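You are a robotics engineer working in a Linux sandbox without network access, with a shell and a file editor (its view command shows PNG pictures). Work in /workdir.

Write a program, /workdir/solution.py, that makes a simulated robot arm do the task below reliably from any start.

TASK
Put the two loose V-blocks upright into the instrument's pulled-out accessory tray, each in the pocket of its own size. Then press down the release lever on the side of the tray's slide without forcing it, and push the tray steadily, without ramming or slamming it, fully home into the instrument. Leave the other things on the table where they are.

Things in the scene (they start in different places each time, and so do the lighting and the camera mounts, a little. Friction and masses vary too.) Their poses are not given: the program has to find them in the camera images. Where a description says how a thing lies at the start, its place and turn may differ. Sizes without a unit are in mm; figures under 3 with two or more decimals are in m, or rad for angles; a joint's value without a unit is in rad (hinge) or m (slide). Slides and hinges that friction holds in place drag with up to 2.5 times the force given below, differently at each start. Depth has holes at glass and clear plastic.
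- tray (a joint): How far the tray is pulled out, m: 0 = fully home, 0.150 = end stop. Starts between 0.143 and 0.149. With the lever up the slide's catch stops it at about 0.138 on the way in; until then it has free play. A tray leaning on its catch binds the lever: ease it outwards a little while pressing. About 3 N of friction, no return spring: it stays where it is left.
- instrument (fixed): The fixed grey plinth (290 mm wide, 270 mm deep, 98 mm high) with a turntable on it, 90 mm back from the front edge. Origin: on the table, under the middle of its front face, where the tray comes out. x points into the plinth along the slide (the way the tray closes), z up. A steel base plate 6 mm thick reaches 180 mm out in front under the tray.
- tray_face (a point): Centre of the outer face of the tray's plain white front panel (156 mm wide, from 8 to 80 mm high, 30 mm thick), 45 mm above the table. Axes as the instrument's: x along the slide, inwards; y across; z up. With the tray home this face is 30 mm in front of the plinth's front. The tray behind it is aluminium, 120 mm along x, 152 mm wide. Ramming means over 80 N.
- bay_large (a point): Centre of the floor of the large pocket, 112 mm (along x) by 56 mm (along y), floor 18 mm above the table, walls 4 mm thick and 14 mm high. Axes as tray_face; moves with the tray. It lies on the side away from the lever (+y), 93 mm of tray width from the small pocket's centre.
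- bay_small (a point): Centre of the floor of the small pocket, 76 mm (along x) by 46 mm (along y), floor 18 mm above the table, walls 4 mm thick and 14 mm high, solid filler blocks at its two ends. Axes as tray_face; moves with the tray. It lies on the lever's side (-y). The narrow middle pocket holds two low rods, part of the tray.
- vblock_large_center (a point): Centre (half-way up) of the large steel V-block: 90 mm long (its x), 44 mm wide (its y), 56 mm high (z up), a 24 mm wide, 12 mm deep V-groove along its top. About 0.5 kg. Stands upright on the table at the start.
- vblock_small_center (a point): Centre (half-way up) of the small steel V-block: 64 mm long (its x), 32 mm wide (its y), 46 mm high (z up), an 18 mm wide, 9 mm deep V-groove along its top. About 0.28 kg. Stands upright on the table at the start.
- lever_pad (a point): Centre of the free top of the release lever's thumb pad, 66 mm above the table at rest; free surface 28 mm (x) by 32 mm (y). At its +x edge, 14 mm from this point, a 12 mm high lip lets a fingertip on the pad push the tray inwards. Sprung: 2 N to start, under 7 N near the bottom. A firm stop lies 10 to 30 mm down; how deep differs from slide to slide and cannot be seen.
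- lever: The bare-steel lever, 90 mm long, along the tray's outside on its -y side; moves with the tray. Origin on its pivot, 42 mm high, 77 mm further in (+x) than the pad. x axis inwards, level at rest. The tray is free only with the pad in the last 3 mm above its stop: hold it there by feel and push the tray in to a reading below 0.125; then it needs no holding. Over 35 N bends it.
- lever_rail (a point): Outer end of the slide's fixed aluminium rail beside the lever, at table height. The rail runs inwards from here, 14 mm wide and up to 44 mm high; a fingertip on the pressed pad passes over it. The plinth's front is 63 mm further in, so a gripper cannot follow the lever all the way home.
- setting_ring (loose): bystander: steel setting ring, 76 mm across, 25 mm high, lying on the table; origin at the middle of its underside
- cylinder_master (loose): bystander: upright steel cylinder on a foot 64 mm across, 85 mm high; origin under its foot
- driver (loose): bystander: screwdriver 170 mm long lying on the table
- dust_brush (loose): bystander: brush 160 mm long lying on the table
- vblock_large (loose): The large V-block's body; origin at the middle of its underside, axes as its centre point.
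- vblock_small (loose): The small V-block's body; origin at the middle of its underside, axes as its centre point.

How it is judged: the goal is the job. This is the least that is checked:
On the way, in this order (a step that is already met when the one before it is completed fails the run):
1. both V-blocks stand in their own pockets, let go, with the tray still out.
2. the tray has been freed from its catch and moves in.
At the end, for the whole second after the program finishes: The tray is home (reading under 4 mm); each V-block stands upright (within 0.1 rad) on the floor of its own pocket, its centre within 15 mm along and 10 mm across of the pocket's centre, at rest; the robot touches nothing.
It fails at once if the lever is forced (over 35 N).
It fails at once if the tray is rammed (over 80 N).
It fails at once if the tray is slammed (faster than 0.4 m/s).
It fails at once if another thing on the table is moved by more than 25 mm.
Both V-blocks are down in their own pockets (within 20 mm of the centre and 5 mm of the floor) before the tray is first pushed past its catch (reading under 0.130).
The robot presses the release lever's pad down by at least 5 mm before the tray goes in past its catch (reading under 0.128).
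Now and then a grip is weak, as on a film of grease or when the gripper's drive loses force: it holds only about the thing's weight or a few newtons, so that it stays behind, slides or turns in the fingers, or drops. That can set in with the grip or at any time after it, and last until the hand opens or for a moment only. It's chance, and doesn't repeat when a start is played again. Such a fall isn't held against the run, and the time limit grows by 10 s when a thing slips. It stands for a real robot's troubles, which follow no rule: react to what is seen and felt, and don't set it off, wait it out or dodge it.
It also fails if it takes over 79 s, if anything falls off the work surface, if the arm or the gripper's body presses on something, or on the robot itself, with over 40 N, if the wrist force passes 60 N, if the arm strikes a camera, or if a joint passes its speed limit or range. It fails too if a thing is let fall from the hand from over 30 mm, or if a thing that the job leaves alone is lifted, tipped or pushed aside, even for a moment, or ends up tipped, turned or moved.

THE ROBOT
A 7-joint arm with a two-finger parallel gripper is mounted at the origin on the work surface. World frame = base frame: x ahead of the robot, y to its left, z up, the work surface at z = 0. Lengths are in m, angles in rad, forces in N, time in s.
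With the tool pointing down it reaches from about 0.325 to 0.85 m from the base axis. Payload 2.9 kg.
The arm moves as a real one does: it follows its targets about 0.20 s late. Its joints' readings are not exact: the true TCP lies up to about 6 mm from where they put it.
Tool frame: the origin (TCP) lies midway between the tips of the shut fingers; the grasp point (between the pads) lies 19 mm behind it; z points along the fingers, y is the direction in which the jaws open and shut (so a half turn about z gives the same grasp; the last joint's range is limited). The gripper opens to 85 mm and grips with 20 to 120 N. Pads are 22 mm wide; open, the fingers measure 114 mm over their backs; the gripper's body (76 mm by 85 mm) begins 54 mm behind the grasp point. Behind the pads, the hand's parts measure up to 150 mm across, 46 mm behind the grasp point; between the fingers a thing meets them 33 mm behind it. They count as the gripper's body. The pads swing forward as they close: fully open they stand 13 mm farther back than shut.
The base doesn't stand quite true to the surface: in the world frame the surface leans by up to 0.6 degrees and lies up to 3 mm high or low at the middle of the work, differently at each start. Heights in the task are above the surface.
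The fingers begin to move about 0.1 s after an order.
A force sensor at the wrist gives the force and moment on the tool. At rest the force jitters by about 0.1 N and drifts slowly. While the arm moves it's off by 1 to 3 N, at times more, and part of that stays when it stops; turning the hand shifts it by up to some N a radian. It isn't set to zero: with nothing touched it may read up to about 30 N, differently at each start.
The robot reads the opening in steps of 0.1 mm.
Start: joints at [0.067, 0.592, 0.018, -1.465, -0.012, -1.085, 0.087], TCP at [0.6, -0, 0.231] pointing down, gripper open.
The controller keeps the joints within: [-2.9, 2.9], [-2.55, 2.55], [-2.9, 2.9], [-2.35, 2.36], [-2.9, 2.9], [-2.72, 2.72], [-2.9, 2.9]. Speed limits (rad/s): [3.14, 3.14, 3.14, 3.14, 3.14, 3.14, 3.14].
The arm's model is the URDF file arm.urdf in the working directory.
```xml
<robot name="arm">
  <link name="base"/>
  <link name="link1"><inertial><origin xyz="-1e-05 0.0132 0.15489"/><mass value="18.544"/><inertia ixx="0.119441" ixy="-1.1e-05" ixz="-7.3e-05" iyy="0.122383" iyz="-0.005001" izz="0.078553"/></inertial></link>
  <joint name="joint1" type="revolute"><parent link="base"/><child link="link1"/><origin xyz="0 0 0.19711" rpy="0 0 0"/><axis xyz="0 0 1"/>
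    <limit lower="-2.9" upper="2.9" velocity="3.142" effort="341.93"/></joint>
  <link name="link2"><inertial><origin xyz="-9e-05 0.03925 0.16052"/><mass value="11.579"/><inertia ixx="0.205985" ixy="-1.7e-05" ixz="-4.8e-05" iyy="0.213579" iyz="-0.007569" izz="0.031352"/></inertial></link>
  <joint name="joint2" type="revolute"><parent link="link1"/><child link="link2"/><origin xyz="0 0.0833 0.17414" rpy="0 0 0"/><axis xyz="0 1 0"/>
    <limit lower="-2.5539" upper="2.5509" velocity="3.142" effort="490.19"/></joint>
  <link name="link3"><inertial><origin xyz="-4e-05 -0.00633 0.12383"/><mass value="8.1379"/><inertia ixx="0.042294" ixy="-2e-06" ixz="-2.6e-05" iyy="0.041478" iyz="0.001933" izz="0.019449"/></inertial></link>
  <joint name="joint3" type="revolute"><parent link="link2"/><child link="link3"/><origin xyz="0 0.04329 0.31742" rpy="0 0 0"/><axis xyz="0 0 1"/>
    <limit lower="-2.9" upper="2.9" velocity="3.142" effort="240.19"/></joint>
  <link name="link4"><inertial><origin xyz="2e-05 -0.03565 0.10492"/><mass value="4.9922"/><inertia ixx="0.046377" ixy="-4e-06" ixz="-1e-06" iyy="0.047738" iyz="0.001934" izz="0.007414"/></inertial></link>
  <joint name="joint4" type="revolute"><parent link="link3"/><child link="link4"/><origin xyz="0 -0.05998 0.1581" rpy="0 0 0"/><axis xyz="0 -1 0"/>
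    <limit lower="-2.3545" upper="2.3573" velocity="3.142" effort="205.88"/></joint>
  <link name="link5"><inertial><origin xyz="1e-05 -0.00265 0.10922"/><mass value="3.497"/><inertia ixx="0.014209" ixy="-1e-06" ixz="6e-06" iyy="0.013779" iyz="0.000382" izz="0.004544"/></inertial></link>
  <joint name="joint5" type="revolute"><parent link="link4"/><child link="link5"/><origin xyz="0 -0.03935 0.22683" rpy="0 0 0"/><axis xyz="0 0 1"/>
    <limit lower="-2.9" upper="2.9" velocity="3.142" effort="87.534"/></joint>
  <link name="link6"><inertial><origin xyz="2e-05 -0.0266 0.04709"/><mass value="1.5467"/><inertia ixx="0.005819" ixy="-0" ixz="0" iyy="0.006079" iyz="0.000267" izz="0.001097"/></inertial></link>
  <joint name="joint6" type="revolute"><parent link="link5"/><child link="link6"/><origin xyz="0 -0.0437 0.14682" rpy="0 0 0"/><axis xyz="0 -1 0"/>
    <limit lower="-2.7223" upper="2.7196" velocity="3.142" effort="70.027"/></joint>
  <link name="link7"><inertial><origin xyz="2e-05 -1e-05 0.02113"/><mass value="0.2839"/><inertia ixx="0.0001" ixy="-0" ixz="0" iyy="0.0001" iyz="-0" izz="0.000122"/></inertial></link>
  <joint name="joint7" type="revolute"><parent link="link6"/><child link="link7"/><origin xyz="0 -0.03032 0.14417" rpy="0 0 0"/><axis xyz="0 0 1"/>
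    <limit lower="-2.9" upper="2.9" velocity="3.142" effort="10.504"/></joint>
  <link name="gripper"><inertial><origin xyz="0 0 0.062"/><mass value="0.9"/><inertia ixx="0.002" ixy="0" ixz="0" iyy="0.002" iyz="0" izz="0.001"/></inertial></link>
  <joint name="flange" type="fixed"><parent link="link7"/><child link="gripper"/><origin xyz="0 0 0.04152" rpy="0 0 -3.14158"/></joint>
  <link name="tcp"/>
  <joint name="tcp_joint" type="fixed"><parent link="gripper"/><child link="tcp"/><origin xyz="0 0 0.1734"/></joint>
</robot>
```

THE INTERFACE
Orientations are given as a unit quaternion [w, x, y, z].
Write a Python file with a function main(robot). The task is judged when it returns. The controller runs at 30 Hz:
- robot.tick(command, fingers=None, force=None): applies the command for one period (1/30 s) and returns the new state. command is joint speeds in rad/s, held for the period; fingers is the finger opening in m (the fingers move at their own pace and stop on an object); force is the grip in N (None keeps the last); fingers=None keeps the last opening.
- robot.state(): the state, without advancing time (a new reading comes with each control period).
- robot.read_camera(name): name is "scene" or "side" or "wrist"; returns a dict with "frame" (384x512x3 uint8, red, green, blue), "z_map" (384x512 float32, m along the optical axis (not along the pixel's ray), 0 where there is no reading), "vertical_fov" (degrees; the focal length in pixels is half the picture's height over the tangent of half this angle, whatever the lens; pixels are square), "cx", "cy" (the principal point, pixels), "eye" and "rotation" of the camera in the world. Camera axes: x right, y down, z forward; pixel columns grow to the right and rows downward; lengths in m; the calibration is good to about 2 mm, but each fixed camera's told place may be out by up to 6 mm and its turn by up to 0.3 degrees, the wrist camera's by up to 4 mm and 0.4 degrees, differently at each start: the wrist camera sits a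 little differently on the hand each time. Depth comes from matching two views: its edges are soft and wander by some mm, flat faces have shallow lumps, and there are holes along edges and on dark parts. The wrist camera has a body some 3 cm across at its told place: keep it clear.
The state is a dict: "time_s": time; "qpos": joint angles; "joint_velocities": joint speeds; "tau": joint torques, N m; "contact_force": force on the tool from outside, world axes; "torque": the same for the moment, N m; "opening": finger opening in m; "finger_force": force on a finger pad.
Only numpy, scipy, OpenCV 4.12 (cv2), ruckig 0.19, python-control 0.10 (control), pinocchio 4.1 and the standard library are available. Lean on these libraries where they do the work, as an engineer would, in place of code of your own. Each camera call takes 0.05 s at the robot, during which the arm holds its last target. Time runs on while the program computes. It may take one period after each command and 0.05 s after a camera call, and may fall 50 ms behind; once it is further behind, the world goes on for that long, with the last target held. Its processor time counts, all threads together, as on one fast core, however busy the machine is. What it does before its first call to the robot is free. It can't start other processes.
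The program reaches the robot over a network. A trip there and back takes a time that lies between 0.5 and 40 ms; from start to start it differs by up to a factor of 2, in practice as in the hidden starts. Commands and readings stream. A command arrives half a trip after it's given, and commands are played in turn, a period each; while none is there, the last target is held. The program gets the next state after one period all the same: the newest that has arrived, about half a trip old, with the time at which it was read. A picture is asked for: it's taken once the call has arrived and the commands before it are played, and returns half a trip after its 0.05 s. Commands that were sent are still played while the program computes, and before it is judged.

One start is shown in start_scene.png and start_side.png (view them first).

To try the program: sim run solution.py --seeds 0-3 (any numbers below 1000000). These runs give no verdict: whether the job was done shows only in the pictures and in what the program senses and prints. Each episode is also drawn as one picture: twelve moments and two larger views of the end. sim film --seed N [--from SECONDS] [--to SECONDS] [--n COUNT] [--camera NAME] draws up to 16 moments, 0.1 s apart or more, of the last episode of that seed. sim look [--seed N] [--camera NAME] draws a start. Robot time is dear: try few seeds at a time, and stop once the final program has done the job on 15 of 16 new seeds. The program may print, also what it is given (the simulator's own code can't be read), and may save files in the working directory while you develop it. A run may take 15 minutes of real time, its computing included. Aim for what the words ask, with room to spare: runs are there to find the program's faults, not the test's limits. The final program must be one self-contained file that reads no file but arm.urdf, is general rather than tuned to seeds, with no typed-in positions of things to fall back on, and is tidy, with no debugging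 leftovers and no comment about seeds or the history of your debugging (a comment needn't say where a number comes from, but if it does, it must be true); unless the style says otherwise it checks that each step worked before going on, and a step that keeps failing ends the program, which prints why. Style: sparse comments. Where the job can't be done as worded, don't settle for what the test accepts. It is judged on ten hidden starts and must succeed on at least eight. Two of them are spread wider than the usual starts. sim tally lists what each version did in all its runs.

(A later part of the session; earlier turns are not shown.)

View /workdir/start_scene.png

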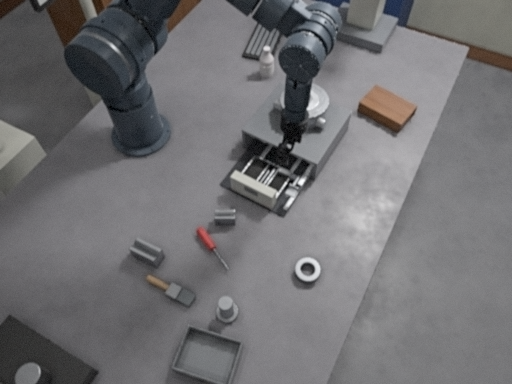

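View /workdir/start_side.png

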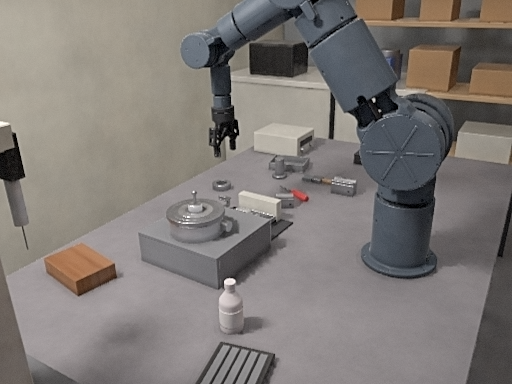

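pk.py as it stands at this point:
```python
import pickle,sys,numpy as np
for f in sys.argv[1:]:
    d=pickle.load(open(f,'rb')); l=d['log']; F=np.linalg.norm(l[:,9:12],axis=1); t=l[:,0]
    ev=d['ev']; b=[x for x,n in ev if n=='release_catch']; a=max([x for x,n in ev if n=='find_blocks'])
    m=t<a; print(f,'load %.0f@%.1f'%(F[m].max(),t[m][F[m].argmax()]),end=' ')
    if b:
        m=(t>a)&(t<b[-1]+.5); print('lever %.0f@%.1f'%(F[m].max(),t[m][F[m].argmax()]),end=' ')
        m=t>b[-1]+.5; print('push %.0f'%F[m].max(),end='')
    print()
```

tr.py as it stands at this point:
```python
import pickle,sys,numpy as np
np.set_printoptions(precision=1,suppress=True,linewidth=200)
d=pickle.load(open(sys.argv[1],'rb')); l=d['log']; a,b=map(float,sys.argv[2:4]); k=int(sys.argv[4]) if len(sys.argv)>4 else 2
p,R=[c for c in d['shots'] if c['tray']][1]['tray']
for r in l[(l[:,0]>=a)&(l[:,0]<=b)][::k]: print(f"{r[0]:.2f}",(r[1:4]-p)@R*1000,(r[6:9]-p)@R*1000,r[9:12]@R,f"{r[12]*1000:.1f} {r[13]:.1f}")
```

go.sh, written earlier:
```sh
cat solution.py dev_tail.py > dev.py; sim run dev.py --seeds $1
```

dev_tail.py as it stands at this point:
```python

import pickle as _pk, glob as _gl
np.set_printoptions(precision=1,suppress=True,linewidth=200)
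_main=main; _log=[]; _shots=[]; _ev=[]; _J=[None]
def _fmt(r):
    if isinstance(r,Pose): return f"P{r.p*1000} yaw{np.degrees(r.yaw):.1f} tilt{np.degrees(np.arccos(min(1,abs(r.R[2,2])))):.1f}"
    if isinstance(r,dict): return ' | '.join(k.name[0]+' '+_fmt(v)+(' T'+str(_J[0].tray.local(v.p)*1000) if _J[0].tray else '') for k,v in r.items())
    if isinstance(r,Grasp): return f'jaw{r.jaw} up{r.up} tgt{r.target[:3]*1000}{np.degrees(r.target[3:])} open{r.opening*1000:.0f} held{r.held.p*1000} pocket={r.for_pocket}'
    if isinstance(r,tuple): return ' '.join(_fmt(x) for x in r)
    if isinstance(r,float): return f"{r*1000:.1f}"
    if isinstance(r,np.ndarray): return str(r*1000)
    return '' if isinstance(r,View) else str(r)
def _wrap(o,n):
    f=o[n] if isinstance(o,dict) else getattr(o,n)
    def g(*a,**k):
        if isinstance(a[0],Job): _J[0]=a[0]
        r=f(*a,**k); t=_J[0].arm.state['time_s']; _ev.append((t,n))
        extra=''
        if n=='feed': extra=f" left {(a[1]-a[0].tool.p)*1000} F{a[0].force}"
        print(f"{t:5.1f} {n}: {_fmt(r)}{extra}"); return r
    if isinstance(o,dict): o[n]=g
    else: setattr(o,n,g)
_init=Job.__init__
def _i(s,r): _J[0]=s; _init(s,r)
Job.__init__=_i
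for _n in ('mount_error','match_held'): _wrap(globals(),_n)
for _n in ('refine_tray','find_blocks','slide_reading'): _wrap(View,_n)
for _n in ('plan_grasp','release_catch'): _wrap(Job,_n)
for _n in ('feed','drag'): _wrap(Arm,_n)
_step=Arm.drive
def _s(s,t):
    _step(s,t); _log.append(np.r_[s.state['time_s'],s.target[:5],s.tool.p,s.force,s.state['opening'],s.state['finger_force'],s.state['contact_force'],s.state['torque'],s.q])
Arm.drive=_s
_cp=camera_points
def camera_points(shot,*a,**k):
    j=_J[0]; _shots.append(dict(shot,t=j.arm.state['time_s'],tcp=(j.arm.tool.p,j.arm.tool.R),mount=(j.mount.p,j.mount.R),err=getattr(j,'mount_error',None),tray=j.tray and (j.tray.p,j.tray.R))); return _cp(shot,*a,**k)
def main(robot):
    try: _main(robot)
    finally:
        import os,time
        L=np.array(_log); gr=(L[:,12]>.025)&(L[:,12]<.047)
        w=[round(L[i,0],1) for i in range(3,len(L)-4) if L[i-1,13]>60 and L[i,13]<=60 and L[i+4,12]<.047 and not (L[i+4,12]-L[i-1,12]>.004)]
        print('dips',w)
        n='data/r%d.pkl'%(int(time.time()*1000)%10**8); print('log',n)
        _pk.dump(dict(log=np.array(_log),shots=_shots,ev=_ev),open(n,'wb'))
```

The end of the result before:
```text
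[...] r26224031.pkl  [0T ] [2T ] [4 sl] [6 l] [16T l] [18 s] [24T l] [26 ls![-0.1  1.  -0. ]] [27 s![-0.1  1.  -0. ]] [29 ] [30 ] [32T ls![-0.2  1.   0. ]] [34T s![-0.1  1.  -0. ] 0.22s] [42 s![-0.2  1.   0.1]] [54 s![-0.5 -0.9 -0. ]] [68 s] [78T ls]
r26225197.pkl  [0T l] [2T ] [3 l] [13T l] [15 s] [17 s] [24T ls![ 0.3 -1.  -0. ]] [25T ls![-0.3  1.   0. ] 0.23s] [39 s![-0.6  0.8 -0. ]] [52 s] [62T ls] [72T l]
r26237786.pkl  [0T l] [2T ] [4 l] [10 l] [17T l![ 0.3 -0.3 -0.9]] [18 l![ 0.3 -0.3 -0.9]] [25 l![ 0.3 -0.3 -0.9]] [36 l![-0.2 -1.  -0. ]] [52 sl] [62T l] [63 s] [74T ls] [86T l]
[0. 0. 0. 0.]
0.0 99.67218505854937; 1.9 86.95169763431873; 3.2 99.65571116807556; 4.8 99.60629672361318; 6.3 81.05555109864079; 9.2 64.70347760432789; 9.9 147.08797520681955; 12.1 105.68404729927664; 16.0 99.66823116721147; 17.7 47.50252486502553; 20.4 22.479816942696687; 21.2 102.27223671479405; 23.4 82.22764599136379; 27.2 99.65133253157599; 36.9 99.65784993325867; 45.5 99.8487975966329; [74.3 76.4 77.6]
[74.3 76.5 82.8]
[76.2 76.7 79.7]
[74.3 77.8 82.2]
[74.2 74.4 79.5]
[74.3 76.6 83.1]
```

```bash
cd /workdir; sed -n '/^# -------------------------------------------------------------------- task/,$p' solution.py; awk 'length>120' solution.py; wc -l solution.py
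```

```bash
cd /workdir; python3 - <<'E'
d=open('dev_tail.py').read()
d=d.replace("    try: _main(robot)\n    finally:\n","    _a=robot.read_camera('scene')['frame']\n    try: _main(robot)\n    finally:\n        _b=robot.read_camera('scene')['frame']\n").replace("ev=_ev)","ev=_ev,scene=(_a,_b))")
open('dev_tail.py','w').write(d)
E
sh go.sh 100-107 > out.txt; grep -v -E "refine_tray|mount_error|feed:|plan_grasp|release_catch|match_held|drag: True" out.txt | grep -v -P "find_blocks: (?!.*46\.\d\] \| s|.*45\.\d\] \| s)" | cut -c1-170; python3 pk.py $(grep -h -o 'data/r.*pkl' out.txt)
```

```text
# -------------------------------------------------------------------- task

@dataclass
class Grasp:
    block: Block
    jaw: int  # the block's axis along which the fingers close
    up: np.ndarray  # the block's axis that is to point up when it is put down
    target: np.ndarray
    opening: float
    held: Pose  # the block in the tool frame
    for_pocket: bool

    @property
    def width(self):
        return self.block.size[self.jaw]

    def standing_at(self, place, yaw):
        """The target that stands the held block on a place."""
        up = self.held.R @ self.up
        pitch = -np.arctan2(up[0], -up[2])
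        pitch *= abs(pitch) > 0.02
        centre = place + self.block.reach(self.up) * UP
        return np.r_[centre - hand_rotation(yaw, pitch, 0) @ self.held.p, yaw, pitch, 0]


class Job:
    def __init__(self, robot):
        self.arm = Arm(robot)
        self.tray = None
        self.tray_ground = 0.0
        self.sighted = {}
        self.handled = set()
        self.order = list(BLOCKS)
        self.map = HeightMap()
        self.viewpoints = deque(SURVEY)
        shot = robot.read_camera("wrist")
        told, tool = camera_pose(shot), self.arm.tool
        self.mount = Pose(tool.local(told.p), tool.R.T @ told.R)
        self.mount_error = mount_error(self.mount.world(camera_points(shot, 15)), self.arm.state["opening"])

    def picture(self):
        """What the wrist camera sees, in the tool frame, and where the tool was."""
        shot = self.arm.robot.read_camera("wrist")
        told = camera_pose(shot)
        rotation = told.R @ self.mount.R.T
        tool = Pose(told.p - rotation @ self.mount.p, rotation)
        return self.mount.world(camera_points(shot)) - self.mount_error, tool

    def look_from(self, position, yaw):
        self.arm.rise(TRAVEL_HEIGHT)
        self.arm.opening = MAX_OPENING
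        self.arm.travel(np.r_[position, yaw, 0, 0])
        self.arm.wait(0.35)
        return View(*self.picture(), self.tray)

    def take_in(self, view):
        """Note the obstacles and blocks in a view, and return those blocks."""
        self.tray = self.tray or view.find_tray()
        self.map.update(view)
        seen = view.find_blocks(self.tray, self.sighted, self.handled)
        self.sighted.update(seen)
        return seen

    def search(self, name, found):
        for _ in range(len(self.viewpoints)):
            if found():
                return
            self.take_in(self.look_from([*self.viewpoints[0], SURVEY_HEIGHT], -np.pi / 2))
            self.viewpoints.rotate(-1)
        if not found():
            raise Failure(f"could not find the {name}")

    @property
    def tray_yaw(self):
        """The hand's yaw at the tray: the camera is on the side away from the plinth."""
        return wrap(self.tray.yaw + np.pi)

    def at_tray(self, x, y, height):
        return self.tray.world([x, y, height + self.tray_ground])

    def look_at_tray(self, reading=START_READING):
        """A view of the tray and the plinth's edge, from well short of the turntable."""
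        return self.look_from(self.at_tray(min(0.098, reading - 0.010), -0.022, 0.19), self.tray_yaw)

    def inspect_tray(self):
        view = self.look_at_tray()
        tray = view.refine_tray(view.slide_tray(self.tray))
        if tray is None:
            raise Failure("lost sight of the tray")
        self.tray, self.tray_ground = tray, view.ground(tray.world([0.07, -0.02, 0]))
        return self.take_in(view)

    def seated(self, block, pose):
        off = self.tray.local(pose.p) - [*block.pocket, POCKET_FLOOR + block.size[2] / 2]
        return pose.R[2, 2] > np.cos(0.07) and bool(np.all(np.abs(off) < [0.013, 0.009, 0.004]))

    def hand_yaws(self, heading, place):
        """Both yaws along a heading; first the one within the wrist's range and nearer the tray's."""
        bearing = np.arctan2(place[1], place[0])
        yaws = [bearing + wrap(heading + k * np.pi - bearing) for k in (0, 1)]
        return sorted(yaws, key=lambda yaw: (abs(yaw - bearing) > 2.6, abs(yaw - self.tray_yaw)))

    def look_at(self, block):
        """A close view of the block from above."""
        for _ in range(2):
            self.search(block.name, lambda: block in self.sighted)
            pose = self.sighted[block]
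            fallen = abs(pose.R[2, 2]) < 0.7
            heading = np.arctan2(pose.R[1, 2], pose.R[0, 2]) if fallen else pose.yaw
            yaw = self.hand_yaws(heading, pose.p)[0]
            # A fallen block is seen more from the side, facing its groove or its base.
            place = pose.p + turn(UP, yaw) @ X * 0.05 * fallen
            height = max(TRAVEL_HEIGHT, pose.p[2] + block.reach(pose.R[2]) + 0.075)
            view = self.look_from([*place[:2], height], yaw)
            if block in self.take_in(view):
                return self.sighted[block], view
            del self.sighted[block]
        raise Failure(f"cannot make out the {block.name} from close by")

    @staticmethod
    def manoeuvres(block, pose):
        """Ways to take the block, best first.

        Each is the jaw axis, the axis to end up on top, and the share of that axis's lean that the
        hand has when it grips. A fallen block is turned a quarter at a time, if need be over its end.
        """
        level = [j for j in (1, 0, 2) if abs(pose.R[2, j]) < 0.72 and block.size[j] < MAX_OPENING - 0.01]
        if 1 in level and pose.R[2, 2] > 0.68:
            yield 1, UP, 1.0
        else:
            for up, jaw in product((UP, X, -X), level):
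                if up[jaw] == 0 and pose.R[2] @ up > -0.3 and (up[2] or abs(pose.R[2, 0]) < 0.7):
                    yield jaw, up, 0.5
        highest = np.argmax(np.abs(pose.R[2]))
        for jaw in level:
            if jaw != highest:
                yield jaw, np.eye(3)[highest] * np.sign(pose.R[2, highest]), 0.0

    @staticmethod
    def grasp_options(block, pose, jaw, up, share, yaw):
        """Grasps at one yaw, from the ideal one to narrower, shifted and shallower ones."""
        axes = turn(UP, -yaw) @ pose.R
        roll = np.arctan(axes[2, jaw] / axes[1, jaw])
        aim = turn(X, -roll) @ axes @ up
        lean = np.arctan2(aim[0], aim[2])
        pitch, roll = share * lean * (abs(lean) > 0.06), roll * (abs(roll) > 0.06)
        rotation = hand_rotation(yaw, pitch, roll)
        for_pocket = jaw == 1 and up[2] == 1 and abs(lean - pitch) < 0.18
        # Closing the fingers squares the block to them.
        R = rotation.T @ pose.R
        squared = Rotation.align_vectors([Y * np.sign(R[1, jaw])], [R[:, jaw]])[0].as_matrix() @ R
        depth = 0.040 if share == 0.5 else block.grip_depth
        backs = (0, 0.006, 0.012) if for_pocket else (0, 0.006, 0.012, 0.018)
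        options = product((0.009, 0.006, 0.004), (0, 0.008, -0.008, 0.016, -0.016), backs)
        for gap, along, back in sorted(options, key=lambda o: 0.2 * abs(o[1]) + 0.25 * o[2] - o[0]):
            z = block.reach(squared[2]) - depth + back - pad_setback(block.size[jaw])
            held = Pose(np.array([along, 0, z]), squared)
            target = np.r_[pose.p - rotation @ held.p, yaw, pitch, roll]
            grasp = Grasp(block, jaw, up, target, min(2 * (block.reach(R[1]) + gap), MAX_OPENING), held, for_pocket)
            ends = target, grasp.standing_at(np.zeros(3), yaw)
            if min(table_clearance(tool_pose(end), grasp.width) for end in ends) > 0.006:
                yield grasp

    def plan_grasp(self, block, pose, view):
        near = view.raised[np.linalg.norm(view.raised[:, :2] - pose.p[:2], axis=1) < 0.08]
        mapped = self.map.obstacles(pose.p, 0.25)
        others = np.r_[thin(near[block.distance(pose.local(near)) > 0.005], 1200),
                       thin(mapped[np.linalg.norm(mapped[:, :2] - pose.p[:2], axis=1) > 0.075], 800)]
        for jaw, up, share in self.manoeuvres(block, pose):
            heading = np.arctan2(pose.R[1, jaw], pose.R[0, jaw]) + np.pi / 2
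            for yaw in self.hand_yaws(heading, pose.p):
                best, room = None, 0.0015
                for grasp in self.grasp_options(block, pose, jaw, up, share, yaw):
                    clearance = hand_clearance(others, tool_pose(grasp.target), grasp.opening)
                    if clearance > room + 0.0005:
                        best, room = grasp, clearance
                    if room > 0.006:
                        break
                if best and self.arm.posture(at_height(best.target, self.arm.target[2]), best.target[2]) is not None:
                    return best
        return None

    def dropped(self, grasp):
        return self.arm.state["opening"] < grasp.width - 0.006

    def loosened(self, grasp):
        return self.dropped(grasp) or self.arm.state["finger_force"] < 0.85 * GRIP_FORCE

    def check_hold(self, grasp):
        """Look at the block in the hand: how far it has slid since the last look, None if unseen."""
        held = match_held(grasp.block, grasp.jaw, *self.picture(), grasp.held)
        if held is None or self.dropped(grasp):
            return None
        slid, grasp.held = held.p[2] - grasp.held.p[2], held
        return slid

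    def set_down(self, grasp, goal, sure):
        """Lower the block by feel to about the goal, slowly if its hold is not sure, and let go."""
        arm = self.arm
        lowest = goal - 0.006 * UP
        arm.tare()
        if sure and not self.loosened(grasp):
            arm.feed(lowest, -UP, 0.025, 0.008, 0.011, 4.5, stop=lambda: self.loosened(grasp))
        if arm.force[2] < 4.5:
            arm.feed(lowest, -UP, 0.011, 0.008, 0.011, 4.5, stop=lambda: self.dropped(grasp))
        arm.shift(0.0008 * UP)
        arm.set_fingers(grasp.width + 0.016)

    def lift(self, grasp, height):
        """Lift the gripped block, checking that it comes along; if it slips, put it back."""
        arm = self.arm
        gripped, held = arm.tool.p, grasp.held
        for z, lag in ((arm.target[2] + 0.010, 0.25), (height, 0.0)):
            if not arm.rise(z, stop=lambda: self.loosened(grasp)):
                break
            arm.wait(lag)
            slid = self.check_hold(grasp)
            if slid is None or slid > 0.006 or self.loosened(grasp):
                break
        else:
            return True
        print(f"the {grasp.block.name} slips: putting it back to grip it anew")
        arm.move(at_height(arm.target, min(arm.target[2], gripped[2] + grasp.block.grip_depth)))
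        arm.wait(0.25)
        sure = self.check_hold(grasp) is not None
        self.set_down(grasp, gripped + (grasp.held.p[2] - held.p[2]) * sure * UP, sure)
        return False

    def pick(self, block):
        """Grip the block and lift it to carrying height; None if that did not work."""
        arm = self.arm
        pose, view = self.look_at(block)
        grasp = self.plan_grasp(block, pose, view)
        if grasp is None:
            print(f"no room for the fingers beside the {block.name}")
            self.order.sort(key=lambda b: b == block)
            return None
        self.handled.add(block)
        ground, half_height = view.ground(pose.p), block.reach(pose.R[2])
        goal = at_height(grasp.target, grasp.target[2] + ground)
        arm.opening = grasp.opening
        if np.abs(goal[3:] - arm.target[3:]).max() > 0.15:
            arm.travel(at_height(goal, arm.target[2]), goal[2])
        arm.move(at_height(goal, ground + pose.p[2] + half_height + 0.014))
        arm.wait(0.2)
        arm.tare()
        if arm.feed(goal[:3], -UP, 0.06, 0.02, 0.002, 9.0):
            print(f"the fingers touched something beside the {block.name}")
            return None
        arm.wait(0.07)
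        if abs(arm.grip() - grasp.width) > 0.005:
            print(f"the fingers did not close on the faces of the {block.name}")
            arm.set_fingers(grasp.opening)
            return None
        if not self.lift(grasp, goal[2] + CARRY_HEIGHT - (pose.p[2] - half_height)):
            return None
        del self.sighted[block]
        self.map.clear(block, pose)
        return grasp

    def deliver(self, grasp, place, yaw, hover):
        """Carry the block over a place and stand it there; False if it fell on the way."""
        arm = self.arm
        goal = grasp.standing_at(place, yaw)
        high = max(arm.target[2], goal[2] - place[2] + self.tray_ground + CARRY_HEIGHT)
        arm.rise(high)
        watch = dict(speed=0.36, stop=lambda: self.dropped(grasp))
        if arm.travel(at_height(goal, high), goal[2], **watch):
            self.check_hold(grasp)
            if arm.move(at_height(goal, grasp.standing_at(place, yaw)[2] + hover), **watch):
                arm.wait(0.3)
        sure = self.check_hold(grasp) is not None
        if self.dropped(grasp):
            print(f"the {grasp.block.name} fell from the hand")
            self.viewpoints.appendleft(arm.tool.p[:2] - [0, 0.10])
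            return False
        pitch, goal = goal[4], grasp.standing_at(place, yaw)
        goal[4] = np.clip(goal[4], pitch - 0.35, pitch + 0.35)
        if abs(goal[4] - pitch) > 0.02 or np.linalg.norm(goal[:2] - arm.target[:2]) > 0.002:
            arm.move(at_height(goal, arm.target[2]))
            arm.wait(0.25)
        self.set_down(grasp, goal[:3], sure)
        return True

    def stand_up(self, grasp):
        """Put a fallen block on a free part of the table, a step nearer to upright."""
        arm = self.arm
        place = self.map.free_spot(arm.target)
        others = self.map.obstacles(place, 0.25)
        bearing = np.arctan2(place[1], place[0])

        def outcome(yaw):
            R = tool_pose(grasp.standing_at(place, yaw)).R @ grasp.held.R
            return Pose(place + grasp.block.reach(grasp.up) * UP, R)

        def effort(yaw):
            """The next quarter turn is easiest about an axis that points at the arm's base."""
            pose = outcome(yaw)
            axis = pose.R[:, next(self.manoeuvres(grasp.block, pose))[0]]
            askew = abs(np.sin(np.arctan2(axis[1], axis[0]) - bearing)) * (pose.R[2, 2] < 0.7)
            return askew + 0.2 * abs(yaw - arm.target[3])

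        for yaw in sorted(bearing + np.arange(-3, 4) * np.pi / 4, key=effort):
            goal = grasp.standing_at(place, yaw)
            clear = hand_clearance(others, tool_pose(goal), grasp.width + 0.016) > 0.005
            if clear and arm.posture(at_height(goal, arm.target[2]), goal[2]) is not None:
                break
        else:
            raise Failure(f"no way to stand the {grasp.block.name} up")
        if self.deliver(grasp, place + self.map.ground(place) * UP, yaw, 0.015):
            self.sighted[grasp.block] = outcome(yaw)

    def load(self):
        seen = self.inspect_tray()
        tries = dict.fromkeys(BLOCKS, 0)
        while todo := [b for b in self.order if b not in seen or not self.seated(b, seen[b])]:
            block = todo[0]
            tries[block] += 1
            if tries[block] > 7:
                raise Failure(f"cannot get the {block.name} into its pocket")
            grasp = self.pick(block)
            if grasp is not None and grasp.for_pocket:
                self.deliver(grasp, self.at_tray(*block.pocket, POCKET_FLOOR), self.tray_yaw, 0.024)
                seen = self.inspect_tray()
            elif grasp is not None:
                self.stand_up(grasp)

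    def go_above(self, point, height):
        self.arm.opening = 0.0
        self.arm.move([*point[:2], TRAVEL_HEIGHT, self.tray_yaw, 0, 0])
        self.arm.move(point + height * UP)
        self.arm.wait(0.3)
        self.arm.tare()

    def release_catch(self, reading):
        """Press the lever to its stop and draw the tray past the catch."""
        arm, inward = self.arm, self.tray.R[:, 0]
        top = self.at_tray(*(PAD - 0.003 * X))
        self.go_above(top, 0.018)
        if arm.feed(top, -UP, 0.03, 0.010, 0.002, 9.0):
            print("the fingers met something above the lever's pad")
            return
        # Going down and a little outwards follows the pad's arc and keeps the tray off its catch.
        slant = -(UP + 0.2 * inward) / np.hypot(1, 0.2)
        end = top + (reading - RELEASED_READING) * inward
        for _ in range(3):
            bottom = arm.target[:3] + (arm.target[2] - top[2] + 0.042) * slant
            if not arm.feed(bottom, slant, 0.008, 0.008, 0.0, 10.0, rubbing=True):
                print("the lever's stop was not felt")
                break
            arm.shift(-0.0012 * UP)
            at_stop = top[2] - arm.tool.p[2] > 0.007
            if at_stop and arm.drag(inward, (end - arm.target[:3]) @ inward, LEVER_HOLD, 19.0):
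                break
            print("the lever binds: easing the tray outwards")
            arm.drag(-inward, 0.005, LEVER_HOLD, 12.0)
        arm.move(np.r_[arm.tool.p[:2], top[2] + 0.005] - 0.002 * inward, speed=0.08)

    def push_home(self, reading):
        arm, inward = self.arm, self.tray.R[:, 0]
        gap = 0.012
        start = self.at_tray(-FINGER_HALF_WIDTH - gap, 0, 0.055)
        self.go_above(start, 0.04)
        if arm.feed(start, -UP, 0.06, 0.03, 0.0, 9.0):
            print("the fingers met something in front of the tray")
            return
        home = start + (gap + reading) * inward
        if not arm.feed(start + (gap + min(reading, 0.006)) * inward, inward, 0.025, 0.02, 0.0, 18.0, rubbing=True):
            arm.feed(home + 0.012 * inward, inward, 0.05, 0.010, 0.016, 16.0, rubbing=True)
        arm.wait(0.15)
        arm.move(arm.target[:3] - 0.015 * inward)

    def slide_until(self, action, reading, goal, trouble):
        """Repeat an action on the tray until it is seen to be in far enough."""
        for _ in range(3):
            action(reading)
            view = self.look_at_tray(reading)
            self.tray = view.slide_tray(self.tray)
            reading = view.slide_reading(self.tray)
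            if reading < goal:
                return reading
        raise Failure(f"{trouble}: the tray is still {reading * 1000:.0f} mm out")

    def run(self):
        self.take_in(View(*self.picture(), None))
        self.search("tray", lambda: self.tray is not None)
        self.load()
        reading = self.slide_until(self.release_catch, START_READING, 0.124, "the catch does not let go")
        self.slide_until(self.push_home, reading, 0.003, "pushing does not get it home")


def main(robot):
    try:
        Job(robot).run()
        print("done: both blocks are in their pockets and the tray is home")
    except Failure as failure:
        print("stopped:", failure)
1028 solution.py
```

```text
seed 100: ran (47.24 s, 0.19 s of it while the program computed)
  peaks (forces smoothed over 0.04 s; joint_speed as a share of its limit): {'wrist_N': 22.43, 'joint_speed': 0.58}
  printed:
     26.9 find_blocks: l P[483.2 -24.7  46.2] yaw79.0 tilt0.1 T[89.7 45.1 46.2] | s P[575.7 -39.4  41.2] yaw79.5 tilt0.6 T[ 93.5 -48.5  41.2]
     37.0 slide_reading: 117.4
     45.8 slide_reading: 0.5
    done: both blocks are in their pockets and the tray is home
    dips []
    log data/r26409045.pkl
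seed 101: ran (58.69 s, 0.31 s of it while the program computed)
  peaks (forces smoothed over 0.04 s; joint_speed as a share of its limit): {'wrist_N': 19.52, 'joint_speed': 0.56}
  printed:
    the large block slips: putting it back to grip it anew
    the small block slips: putting it back to grip it anew
     48.4 slide_reading: 115.1
     57.3 slide_reading: 0.2
    done: both blocks are in their pockets and the tray is home
    dips [np.float64(8.4), np.float64(26.3)]
    log data/r26423396.pkl
seed 102: ran (47.78 s, 0.26 s of it while the program computed)
  peaks (forces smoothed over 0.04 s; joint_speed as a share of its limit): {'wrist_N': 31.91, 'joint_speed': 0.49}
  printed:
     37.6 slide_reading: 111.4
     46.4 slide_reading: -0.4
    done: both blocks are in their pockets and the tray is home
    dips [np.float64(22.4)]
    log data/r26404143.pkl
seed 103: ran (49.83 s, 0.26 s of it while the program computed)
  peaks (forces smoothed over 0.04 s; joint_speed as a share of its limit): {'wrist_N': 26.71, 'joint_speed': 0.66}
  printed:
     40.0 slide_reading: 116.1
     48.4 slide_reading: 0.2
    done: both blocks are in their pockets and the tray is home
    dips []
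    log data/r26405220.pkl
seed 104: ran (54.49 s, 0.28 s of it while the program computed)
  peaks (forces smoothed over 0.04 s; joint_speed as a share of its limit): {'wrist_N': 29.2, 'joint_speed': 0.68}
  printed:
    the small block slips: putting it back to grip it anew
     33.9 find_blocks: l P[483.4 105.1  46.1] yaw80.8 tilt0.2 T[89.5 45.6 46.1] | s P[577.4  93.3  41. ] yaw81.1 tilt0.7 T[ 93.3 -49.   41. ]
     44.2 slide_reading: 116.8
     53.1 slide_reading: 0.2
    done: both blocks are in their pockets and the tray is home
    dips [np.float64(20.3)]
    log data/r26468496.pkl
seed 105: ran (48.11 s, 0.33 s of it while the program computed)
  peaks (forces smoothed over 0.04 s; joint_speed as a share of its limit): {'wrist_N': 22.26, 'joint_speed': 0.65}
  printed:
     28.0 find_blocks: l P[455.5 108.3  46.1] yaw90.3 tilt0.1 T[89.9 44.  46.1] | s P[548.5 112.6  41.2] yaw89.9 tilt0.5 T[ 94.3 -49.   41.2]
     37.8 slide_reading: 116.1
     46.7 slide_reading: 0.0
    done: both blocks are in their pockets and the tray is home
    dips []
    log data/r26461598.pkl
seed 106: ran (49.78 s, 0.3 s of it while the program computed)
  peaks (forces smoothed over 0.04 s; joint_speed as a share of its limit): {'wrist_N': 22.21, 'joint_speed': 0.6}
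  printed:
     28.3 find_blocks: l P[443.7  70.1  46.3] yaw88.7 tilt0.2 T[89.7 44.3 46.3] | s P[537.   71.6  41.1] yaw88.2 tilt0.4 T[ 94.  -48.9  41.1]
     39.6 slide_reading: 111.7
     48.4 slide_reading: 0.2
    done: both blocks are in their pockets and the tray is home
    dips []
    log data/r26460253.pkl
seed 107: ran (49.58 s, 0.23 s of it while the program computed)
  peaks (forces smoothed over 0.04 s; joint_speed as a share of its limit): {'wrist_N': 20.63, 'joint_speed': 0.51}
  printed:
     28.1 find_blocks: l P[435.3  89.8  45.7] yaw95.2 tilt0.2 T[89.  43.4 45.7] | s P[529.2 103.7  40.8] yaw96.3 tilt0.7 T[ 93.9 -51.4  40.8]
     39.5 slide_reading: 107.1
     48.2 slide_reading: 0.3
    done: both blocks are in their pockets and the tray is home
    dips []
    log data/r26476718.pkl
seed 100 drawn, picture: /workdir/pics/film_48_100.png
seed 101 drawn, picture: /workdir/pics/film_48_101.png
seed 102 drawn, picture: /workdir/pics/film_48_102.png
seed 103 drawn, picture: /workdir/pics/film_48_103.png
seed 104 drawn, picture: /workdir/pics/film_48_104.png
seed 105 drawn, picture: /workdir/pics/film_48_105.png
seed 106 drawn, picture: /workdir/pics/film_48_106.png
seed 107 drawn, picture: /workdir/pics/film_48_107.png
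8 run
data/r26409045.pkl load 24@13.5 lever 22@33.7 push 19
data/r26423396.pkl load 21@20.5 lever 20@45.6 push 19
data/r26404143.pkl load 33@20.3 lever 26@34.6 push 19
data/r26405220.pkl load 21@14.9 lever 26@37.7 push 22
data/r26468496.pkl load 31@8.2 lever 26@40.2 push 18
data/r26461598.pkl load 20@26.2 lever 22@34.2 push 18
data/r26460253.pkl load 20@14.1 lever 22@37.3 push 19
data/r26476718.pkl load 24@19.9 lever 19@37.3 push 19
```

```bash
cd /workdir; python3 tr.py data/r26404143.pkl 31.9 35.6 3; echo; python3 tr.py data/r26468496.pkl 38.4 42.2 3; echo; python3 tr.py data/r26405220.pkl 34.4 38.2 3; cat > sd.py <<'E'
import pickle,sys,cv2,numpy as np
ims=[]
for f in sys.argv[1:]:
    a,b=pickle.load(open(f,'rb'))['scene']; g=lambda x:cv2.GaussianBlur(x.mean(2),(0,0),.7).astype(np.uint8)[110:350,100:380]
    ims.append(cv2.resize(np.dstack([g(b),g(b),g(a)]),None,fx=1.7,fy=1.7))
cv2.imwrite('m.png',np.vstack([np.hstack(ims[i:i+4]) for i in range(0,len(ims),4)]))
E
python3 sd.py $(grep -h -o 'data/r.*pkl' out.txt)
```

View /workdir/m.png

```text
31.93 [  52.4 -114.5   55.7] [  52.8 -113.2   56.8] [-1.6  2.   3.4] 0.0 1.7
32.02 [  52.2 -114.4   54.9] [  52.6 -113.3   56.1] [-1.3  2.8  3.3] 0.0 1.7
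32.12 [  52.  -114.4   54.2] [  52.5 -113.4   55.3] [-1.1  3.6  3.4] 0.0 1.7
32.23 [  51.8 -114.3   53.4] [  52.4 -113.5   54.6] [-1.   4.   3.3] -0.0 1.7
32.33 [  51.6 -114.2   52.6] [  52.3 -113.8   54. ] [-0.2  5.3  6.5] 0.0 3.3
32.42 [  51.4 -114.1   51.8] [  52.2 -113.8   53.7] [ 0.2  6.3 11.2] 0.0 5.5
32.52 [  51.8 -114.1   52.6] [  52.  -113.8   53.4] [ 0.7  7.1 15.2] 0.0 7.5
32.62 [  51.8 -114.1   52.6] [  52.  -113.8   53.4] [ 0.2  6.7 13.9] 0.0 6.8
32.73 [  52.  -114.1   52.6] [  52.  -113.8   53.4] [ 0.4  5.9 14.2] 0.0 6.9
32.83 [  52.8 -114.1   52.6] [  52.  -113.8   53.4] [ 0.3  5.4 14.6] 0.0 7.2
32.92 [  54.2 -114.1   52.6] [  52.1 -113.9   53.5] [-1.   7.3 14.2] 0.0 7.1
33.02 [  55.8 -114.1   52.6] [  52.1 -113.9   53.5] [-3.5  7.3 14.4] 0.0 7.4
33.12 [  57.4 -114.1   52.6] [  52.3 -113.9   53.6] [-6.5  7.4 14.7] 0.0 7.8
33.23 [  59.  -114.2   52.7] [  52.5 -114.    53.6] [-9.1  7.8 14.6] 0.0 8.1
33.33 [  60.6 -114.2   52.7] [  53.6 -114.    53.6] [-9.6  8.2 15.2] 0.0 8.3
33.42 [  62.2 -114.2   52.8] [  55.3 -114.1   53.6] [-9.5  9.2 15.7] 0.0 8.7
33.52 [  63.8 -114.2   52.8] [  56.8 -114.1   53.6] [-9.4  9.7 16.2] 0.0 8.9
33.62 [  65.4 -114.2   52.9] [  58.4 -114.1   53.6] [-10.   10.2  16.5] 0.0 9.0
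33.73 [  67.  -114.3   53. ] [  60.  -114.2   53.6] [-10.2  11.   16.7] 0.0 9.1
33.83 [  68.6 -114.3   53.1] [  61.6 -114.2   53.6] [-10.   12.   16.6] 0.0 9.2
33.92 [  70.2 -114.3   53.2] [  63.3 -114.3   53.6] [-10.   12.4  16.8] 0.0 9.3
34.02 [  71.8 -114.3   53.4] [  64.9 -114.3   53.6] [-10.4  12.9  16.6] 0.0 9.3
34.12 [  73.4 -114.3   53.5] [  66.6 -114.3   53.6] [-10.4  13.5  16.9] 0.0 9.4
34.23 [  75.  -114.3   53.6] [  68.2 -114.4   53.6] [-10.4  14.4  17.1] 0.0 9.4
34.33 [  76.6 -114.4   53.7] [  69.9 -114.4   53.7] [-10.1  15.   17.3] 0.0 9.4
34.42 [  78.2 -114.4   53.8] [  71.6 -114.5   53.7] [-10.1  15.6  17.4] 0.0 9.4
34.52 [  79.8 -114.4   54. ] [  73.2 -114.5   53.7] [-10.3  16.3  17.3] 0.0 9.4
34.62 [  81.4 -114.4   54.1] [  74.9 -114.4   53.7] [-10.1  15.3  16.1] 0.0 8.8
34.73 [  83.  -114.4   54.2] [  76.9 -114.4   53.8] [-9.1 15.3 15.2] 0.0 8.3
34.83 [  84.6 -114.5   54.2] [  78.6 -114.4   53.8] [-9.1 14.9 14.6] 0.0 8.1
34.92 [  86.2 -114.5   54.2] [  80.3 -114.4   53.9] [-8.7 15.2 14.4] 0.0 7.9
35.02 [  87.8 -114.5   54.2] [  81.9 -114.4   53.9] [-8.8 15.4 14.3] 0.0 7.9
35.12 [  89.4 -114.5   54.2] [  83.6 -114.5   53.9] [-8.9 14.9 14. ] 0.0 7.9
35.23 [  91.  -114.5   54.3] [  85.2 -114.5   53.9] [-8.9 15.3 14.4] 0.0 7.9
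35.33 [  91.  -114.5   54.3] [  86.7 -114.5   53.9] [-9.2 15.4 14.6] 0.0 8.0
35.42 [  91.  -114.5   54.3] [  88.  -114.5   53.9] [-8.8 15.5 14.7] 0.0 8.1
35.52 [  90.6 -114.5   55.7] [  88.4 -114.5   53.9] [-8.6 15.4 14.8] 0.0 8.0

38.41 [  50.9 -113.8   52.5] [  51.9 -114.1   54. ] [-2.4 -0.2  3.7] -0.0 2.1
38.51 [  50.7 -113.8   51.7] [  51.8 -114.1   53.2] [-1.5 -0.3  3.7] -0.0 2.0
38.61 [  50.5 -113.8   50.9] [  51.7 -114.1   52.5] [-0.8 -0.2  3.9] -0.0 1.9
38.71 [  50.3 -113.8   50.2] [  51.5 -114.1   51.7] [0.3 0.1 5.1] -0.0 2.4
38.81 [  50.2 -113.8   49.4] [  51.5 -114.2   51.3] [1.5 1.4 9.5] -0.0 4.3
38.91 [  50.5 -113.8   50.2] [  51.4 -114.2   51. ] [ 1.9  2.7 13.7] 0.0 6.4
39.01 [  50.5 -113.8   50.2] [  51.4 -114.2   51. ] [ 1.6  2.7 13.7] 0.0 6.4
39.11 [  50.6 -113.8   50.2] [  51.4 -114.2   50.9] [ 1.6  2.8 14.1] 0.0 6.6
39.21 [  51.2 -113.8   50.2] [  51.4 -114.2   50.9] [ 1.3  2.7 14.2] 0.0 6.8
39.31 [  52.4 -113.8   50.2] [  51.4 -114.2   50.9] [ 0.9  2.6 14.3] 0.0 6.8
39.41 [  54.  -113.8   50.2] [  51.4 -114.2   50.9] [ 0.5  2.7 14.5] 0.0 6.9
39.51 [  55.6 -113.8   50.2] [  51.4 -114.2   50.9] [ 0.4  2.6 14.6] 0.0 7.0
39.61 [  57.2 -113.9   50.2] [  51.4 -114.2   50.9] [ 0.6  3.  14.8] 0.0 7.1
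39.71 [  58.8 -113.9   50.3] [  51.4 -114.2   50.9] [ 0.6  3.5 15.1] 0.0 7.3
39.81 [  60.4 -113.9   50.3] [  51.4 -114.2   50.9] [ 0.6  3.4 15.3] 0.0 7.3
39.91 [  62.  -113.9   50.4] [  51.5 -114.2   50.6] [-3.4  2.7 20.8] 0.0 10.6
40.01 [  63.6 -113.9   50.7] [  51.6 -114.1   50.5] [-7.2  1.6 21.9] -0.0 11.5
40.11 [  65.2 -113.9   51. ] [  51.7 -114.1   50.6] [-11.2   0.6  21.9] -0.0 12.0
40.21 [  66.8 -113.9   51.3] [  51.9 -114.    50.6] [-13.6  -0.2  21.8] -0.0 12.3
40.31 [  68.4 -113.9   51.7] [  53.4 -114.1   50.7] [-13.5   0.7  20.7] -0.0 11.6
40.41 [  70.  -113.9   51.9] [  55.3 -114.1   50.8] [-12.7   2.   19.6] 0.0 11.2
40.51 [  71.6 -113.9   52.1] [  56.9 -114.2   50.8] [-12.9   3.2  19.3] 0.0 10.9
40.61 [  73.2 -114.    52.3] [  58.6 -114.2   50.8] [-12.7   3.8  18.8] 0.0 10.6
40.71 [  74.8 -114.    52.5] [  60.2 -114.2   50.9] [-11.8   3.3  17.9] 0.0 10.2
40.81 [  76.4 -114.    52.6] [  61.9 -114.2   51.1] [-11.2   2.5  15.9] 0.0 9.1
40.91 [  78.  -114.    52.7] [  63.6 -114.1   51.1] [-10.8   2.6  15.3] 0.0 8.6
41.01 [  79.6 -114.    52.8] [  65.1 -114.1   51.1] [-10.9   2.6  14.8] 0.0 8.4
41.11 [  81.2 -114.    52.8] [  66.7 -114.1   51.2] [-10.8   2.5  14. ] 0.0 8.2
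41.21 [  82.8 -114.    52.8] [  68.3 -114.1   51.2] [-10.3   2.2  13.9] 0.0 8.1
41.31 [  84.4 -114.    52.8] [  69.9 -114.1   51.2] [-11.1   2.4  14.4] 0.0 8.3
41.41 [  86.  -114.    52.8] [  72.1 -114.1   51.2] [-10.3   3.   14.7] 0.0 8.4
41.51 [  87.6 -114.    52.8] [  73.5 -114.1   51.2] [-10.6   3.   15.2] 0.0 8.5
41.61 [  89.2 -114.1   52.9] [  75.  -114.1   51.2] [-10.6   3.1  15. ] 0.0 8.5
41.71 [  90.8 -114.1   52.9] [  76.7 -114.1   51.2] [-10.7   3.2  14.8] 0.0 8.5
41.81 [  91.3 -114.1   52.9] [  78.3 -114.1   51.2] [-10.7   2.9  14.6] 0.0 8.4
41.91 [  91.3 -114.1   52.9] [  79.8 -114.1   51.2] [-10.2   3.1  14.9] 0.0 8.5
42.01 [  91.1 -114.1   53.3] [  80.4 -114.1   51.2] [-10.2   3.1  14.8] 0.0 8.5
42.11 [  88.2 -114.1   57.7] [  80.5 -114.1   51.2] [-10.3   2.8  14.5] 0.0 8.3

34.40 [  50.1 -114.4   37.2] [  50.4 -115.6   39.1] [ 3.4 -0.5  8.1] -0.0 3.3
34.50 [  50.5 -114.4   37.7] [  50.3 -115.6   38.6] [ 3.8 -0.  11.9] -0.0 5.0
34.60 [  50.5 -114.4   37.7] [  50.2 -115.6   38.5] [ 4.1 -0.4 12.1] -0.0 4.8
34.70 [  50.5 -114.4   37.6] [  50.2 -115.6   38.5] [ 4.4 -0.6 12.3] -0.0 5.0
34.80 [  51.1 -114.4   37.5] [  50.2 -115.6   38.5] [ 4.4 -0.8 12. ] -0.0 4.8
34.90 [  52.3 -114.4   37.4] [  50.2 -115.5   38.5] [ 4.5 -1.  11.6] -0.0 4.6
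35.00 [  53.9 -114.4   37.3] [  50.2 -115.5   38.5] [ 5.  -1.3 11.4] -0.0 4.4
35.10 [  55.5 -114.4   37.2] [  50.2 -115.6   38.5] [ 6.   0.1 12.1] -0.0 4.7
35.20 [  57.1 -114.4   37.1] [  49.6 -115.6   38.5] [ 4.  -0.2  9.2] -0.0 3.6
35.30 [  58.7 -114.4   36.9] [  49.4 -115.7   38.6] [0.1 0.9 7.9] -0.0 3.7
35.40 [  60.3 -114.5   36.6] [  49.5 -115.8   38.7] [-2.6  1.5  7. ] -0.0 3.9
35.50 [  61.9 -114.5   36.4] [  49.7 -115.9   38.9] [-5.7  3.   6.4] -0.0 4.1
35.60 [  63.5 -114.5   36. ] [  50.3 -116.    39. ] [-6.3  4.2  6.2] 0.0 4.1
35.70 [  65.1 -114.5   35.7] [  51.8 -116.1   39. ] [-6.6  6.2  6.9] 0.0 4.3
35.80 [  66.7 -114.5   35.5] [  53.3 -116.2   38.9] [-6.4  7.6  6.9] 0.0 4.5
35.90 [  68.3 -114.5   35.2] [  54.7 -116.8   39. ] [-6.8  7.5  7.2] 0.0 4.6
36.00 [  69.9 -114.5   34.9] [  56.  -117.2   38.9] [-7.2  6.9  7.9] 0.0 5.1
36.10 [  71.5 -114.5   34.7] [  57.4 -117.2   38.8] [-7.8  7.   9.5] 0.0 5.9
36.20 [  73.1 -114.5   34.5] [  58.7 -117.2   38.7] [-8.2  7.6 10.3] 0.0 6.4
36.30 [  74.7 -114.5   34.4] [  60.1 -117.2   38.6] [-8.5  7.8 11.5] 0.0 6.9
36.40 [  76.3 -114.5   34.3] [  61.5 -117.2   38.5] [-9.1  7.7 12.2] 0.0 7.4
36.50 [  77.9 -114.5   34.3] [  62.8 -117.2   38.4] [-9.5  8.1 13.2] 0.0 7.9
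36.60 [  79.5 -114.5   34.2] [  64.2 -117.2   38.3] [-9.6  8.1 13.9] 0.0 8.4
36.70 [  81.1 -114.5   34.2] [  65.6 -117.2   38.2] [-10.3   8.1  15. ] 0.0 8.9
36.80 [  82.7 -114.6   34.3] [  67.  -117.2   38.1] [-10.6   8.5  15.6] 0.0 9.4
36.90 [  84.3 -114.6   34.4] [  68.5 -117.2   38. ] [-11.2   8.1  16.5] 0.0 9.9
37.00 [  85.9 -114.6   34.5] [  69.9 -117.2   38. ] [-11.4   8.   17.4] 0.0 10.3
37.10 [  87.5 -114.6   34.6] [  71.3 -117.2   37.9] [-11.9   8.1  18.3] 0.0 10.8
37.20 [  89.1 -114.6   34.8] [  72.8 -117.2   37.8] [-12.4   8.1  19.4] 0.0 11.2
37.30 [  90.7 -114.6   35. ] [  74.2 -117.2   37.7] [-12.4   7.7  19.7] 0.0 11.6
37.40 [  91.8 -114.6   35.2] [  75.7 -117.2   37.7] [-12.5   7.6  20.4] 0.0 12.0
37.50 [  91.8 -114.6   35.2] [  77.2 -117.2   37.6] [-13.    7.5  21.3] 0.0 12.3
37.60 [  91.8 -114.6   35.2] [  78.  -117.2   37.6] [-13.2   7.6  21.5] 0.0 12.6
37.70 [  90.4 -114.8   38.2] [  78.1 -117.2   37.6] [-13.3   7.4  21.5] 0.0 12.6
37.80 [  87.2 -115.3   45.2] [  78.1 -117.2   37.6] [-13.2   7.3  21.7] 0.0 12.6
37.90 [  83.9 -115.9   52.4] [  78.1 -117.2   37.6] [-13.3   7.4  20.5] 0.0 12.2
38.00 [  80.6 -116.4   59.7] [  80.  -116.8   40. ] [-4.1  1.4  4. ] 0.0 3.0
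38.10 [  77.3 -116.9   66.7] [  79.5 -115.9   45.9] [ 1.7 -1.5  3.6] -0.0 1.6
38.20 [  75.9 -117.1   70. ] [  76.4 -113.5   54.1] [ 0.1  1.4 -0.2] 0.0 0.0
```

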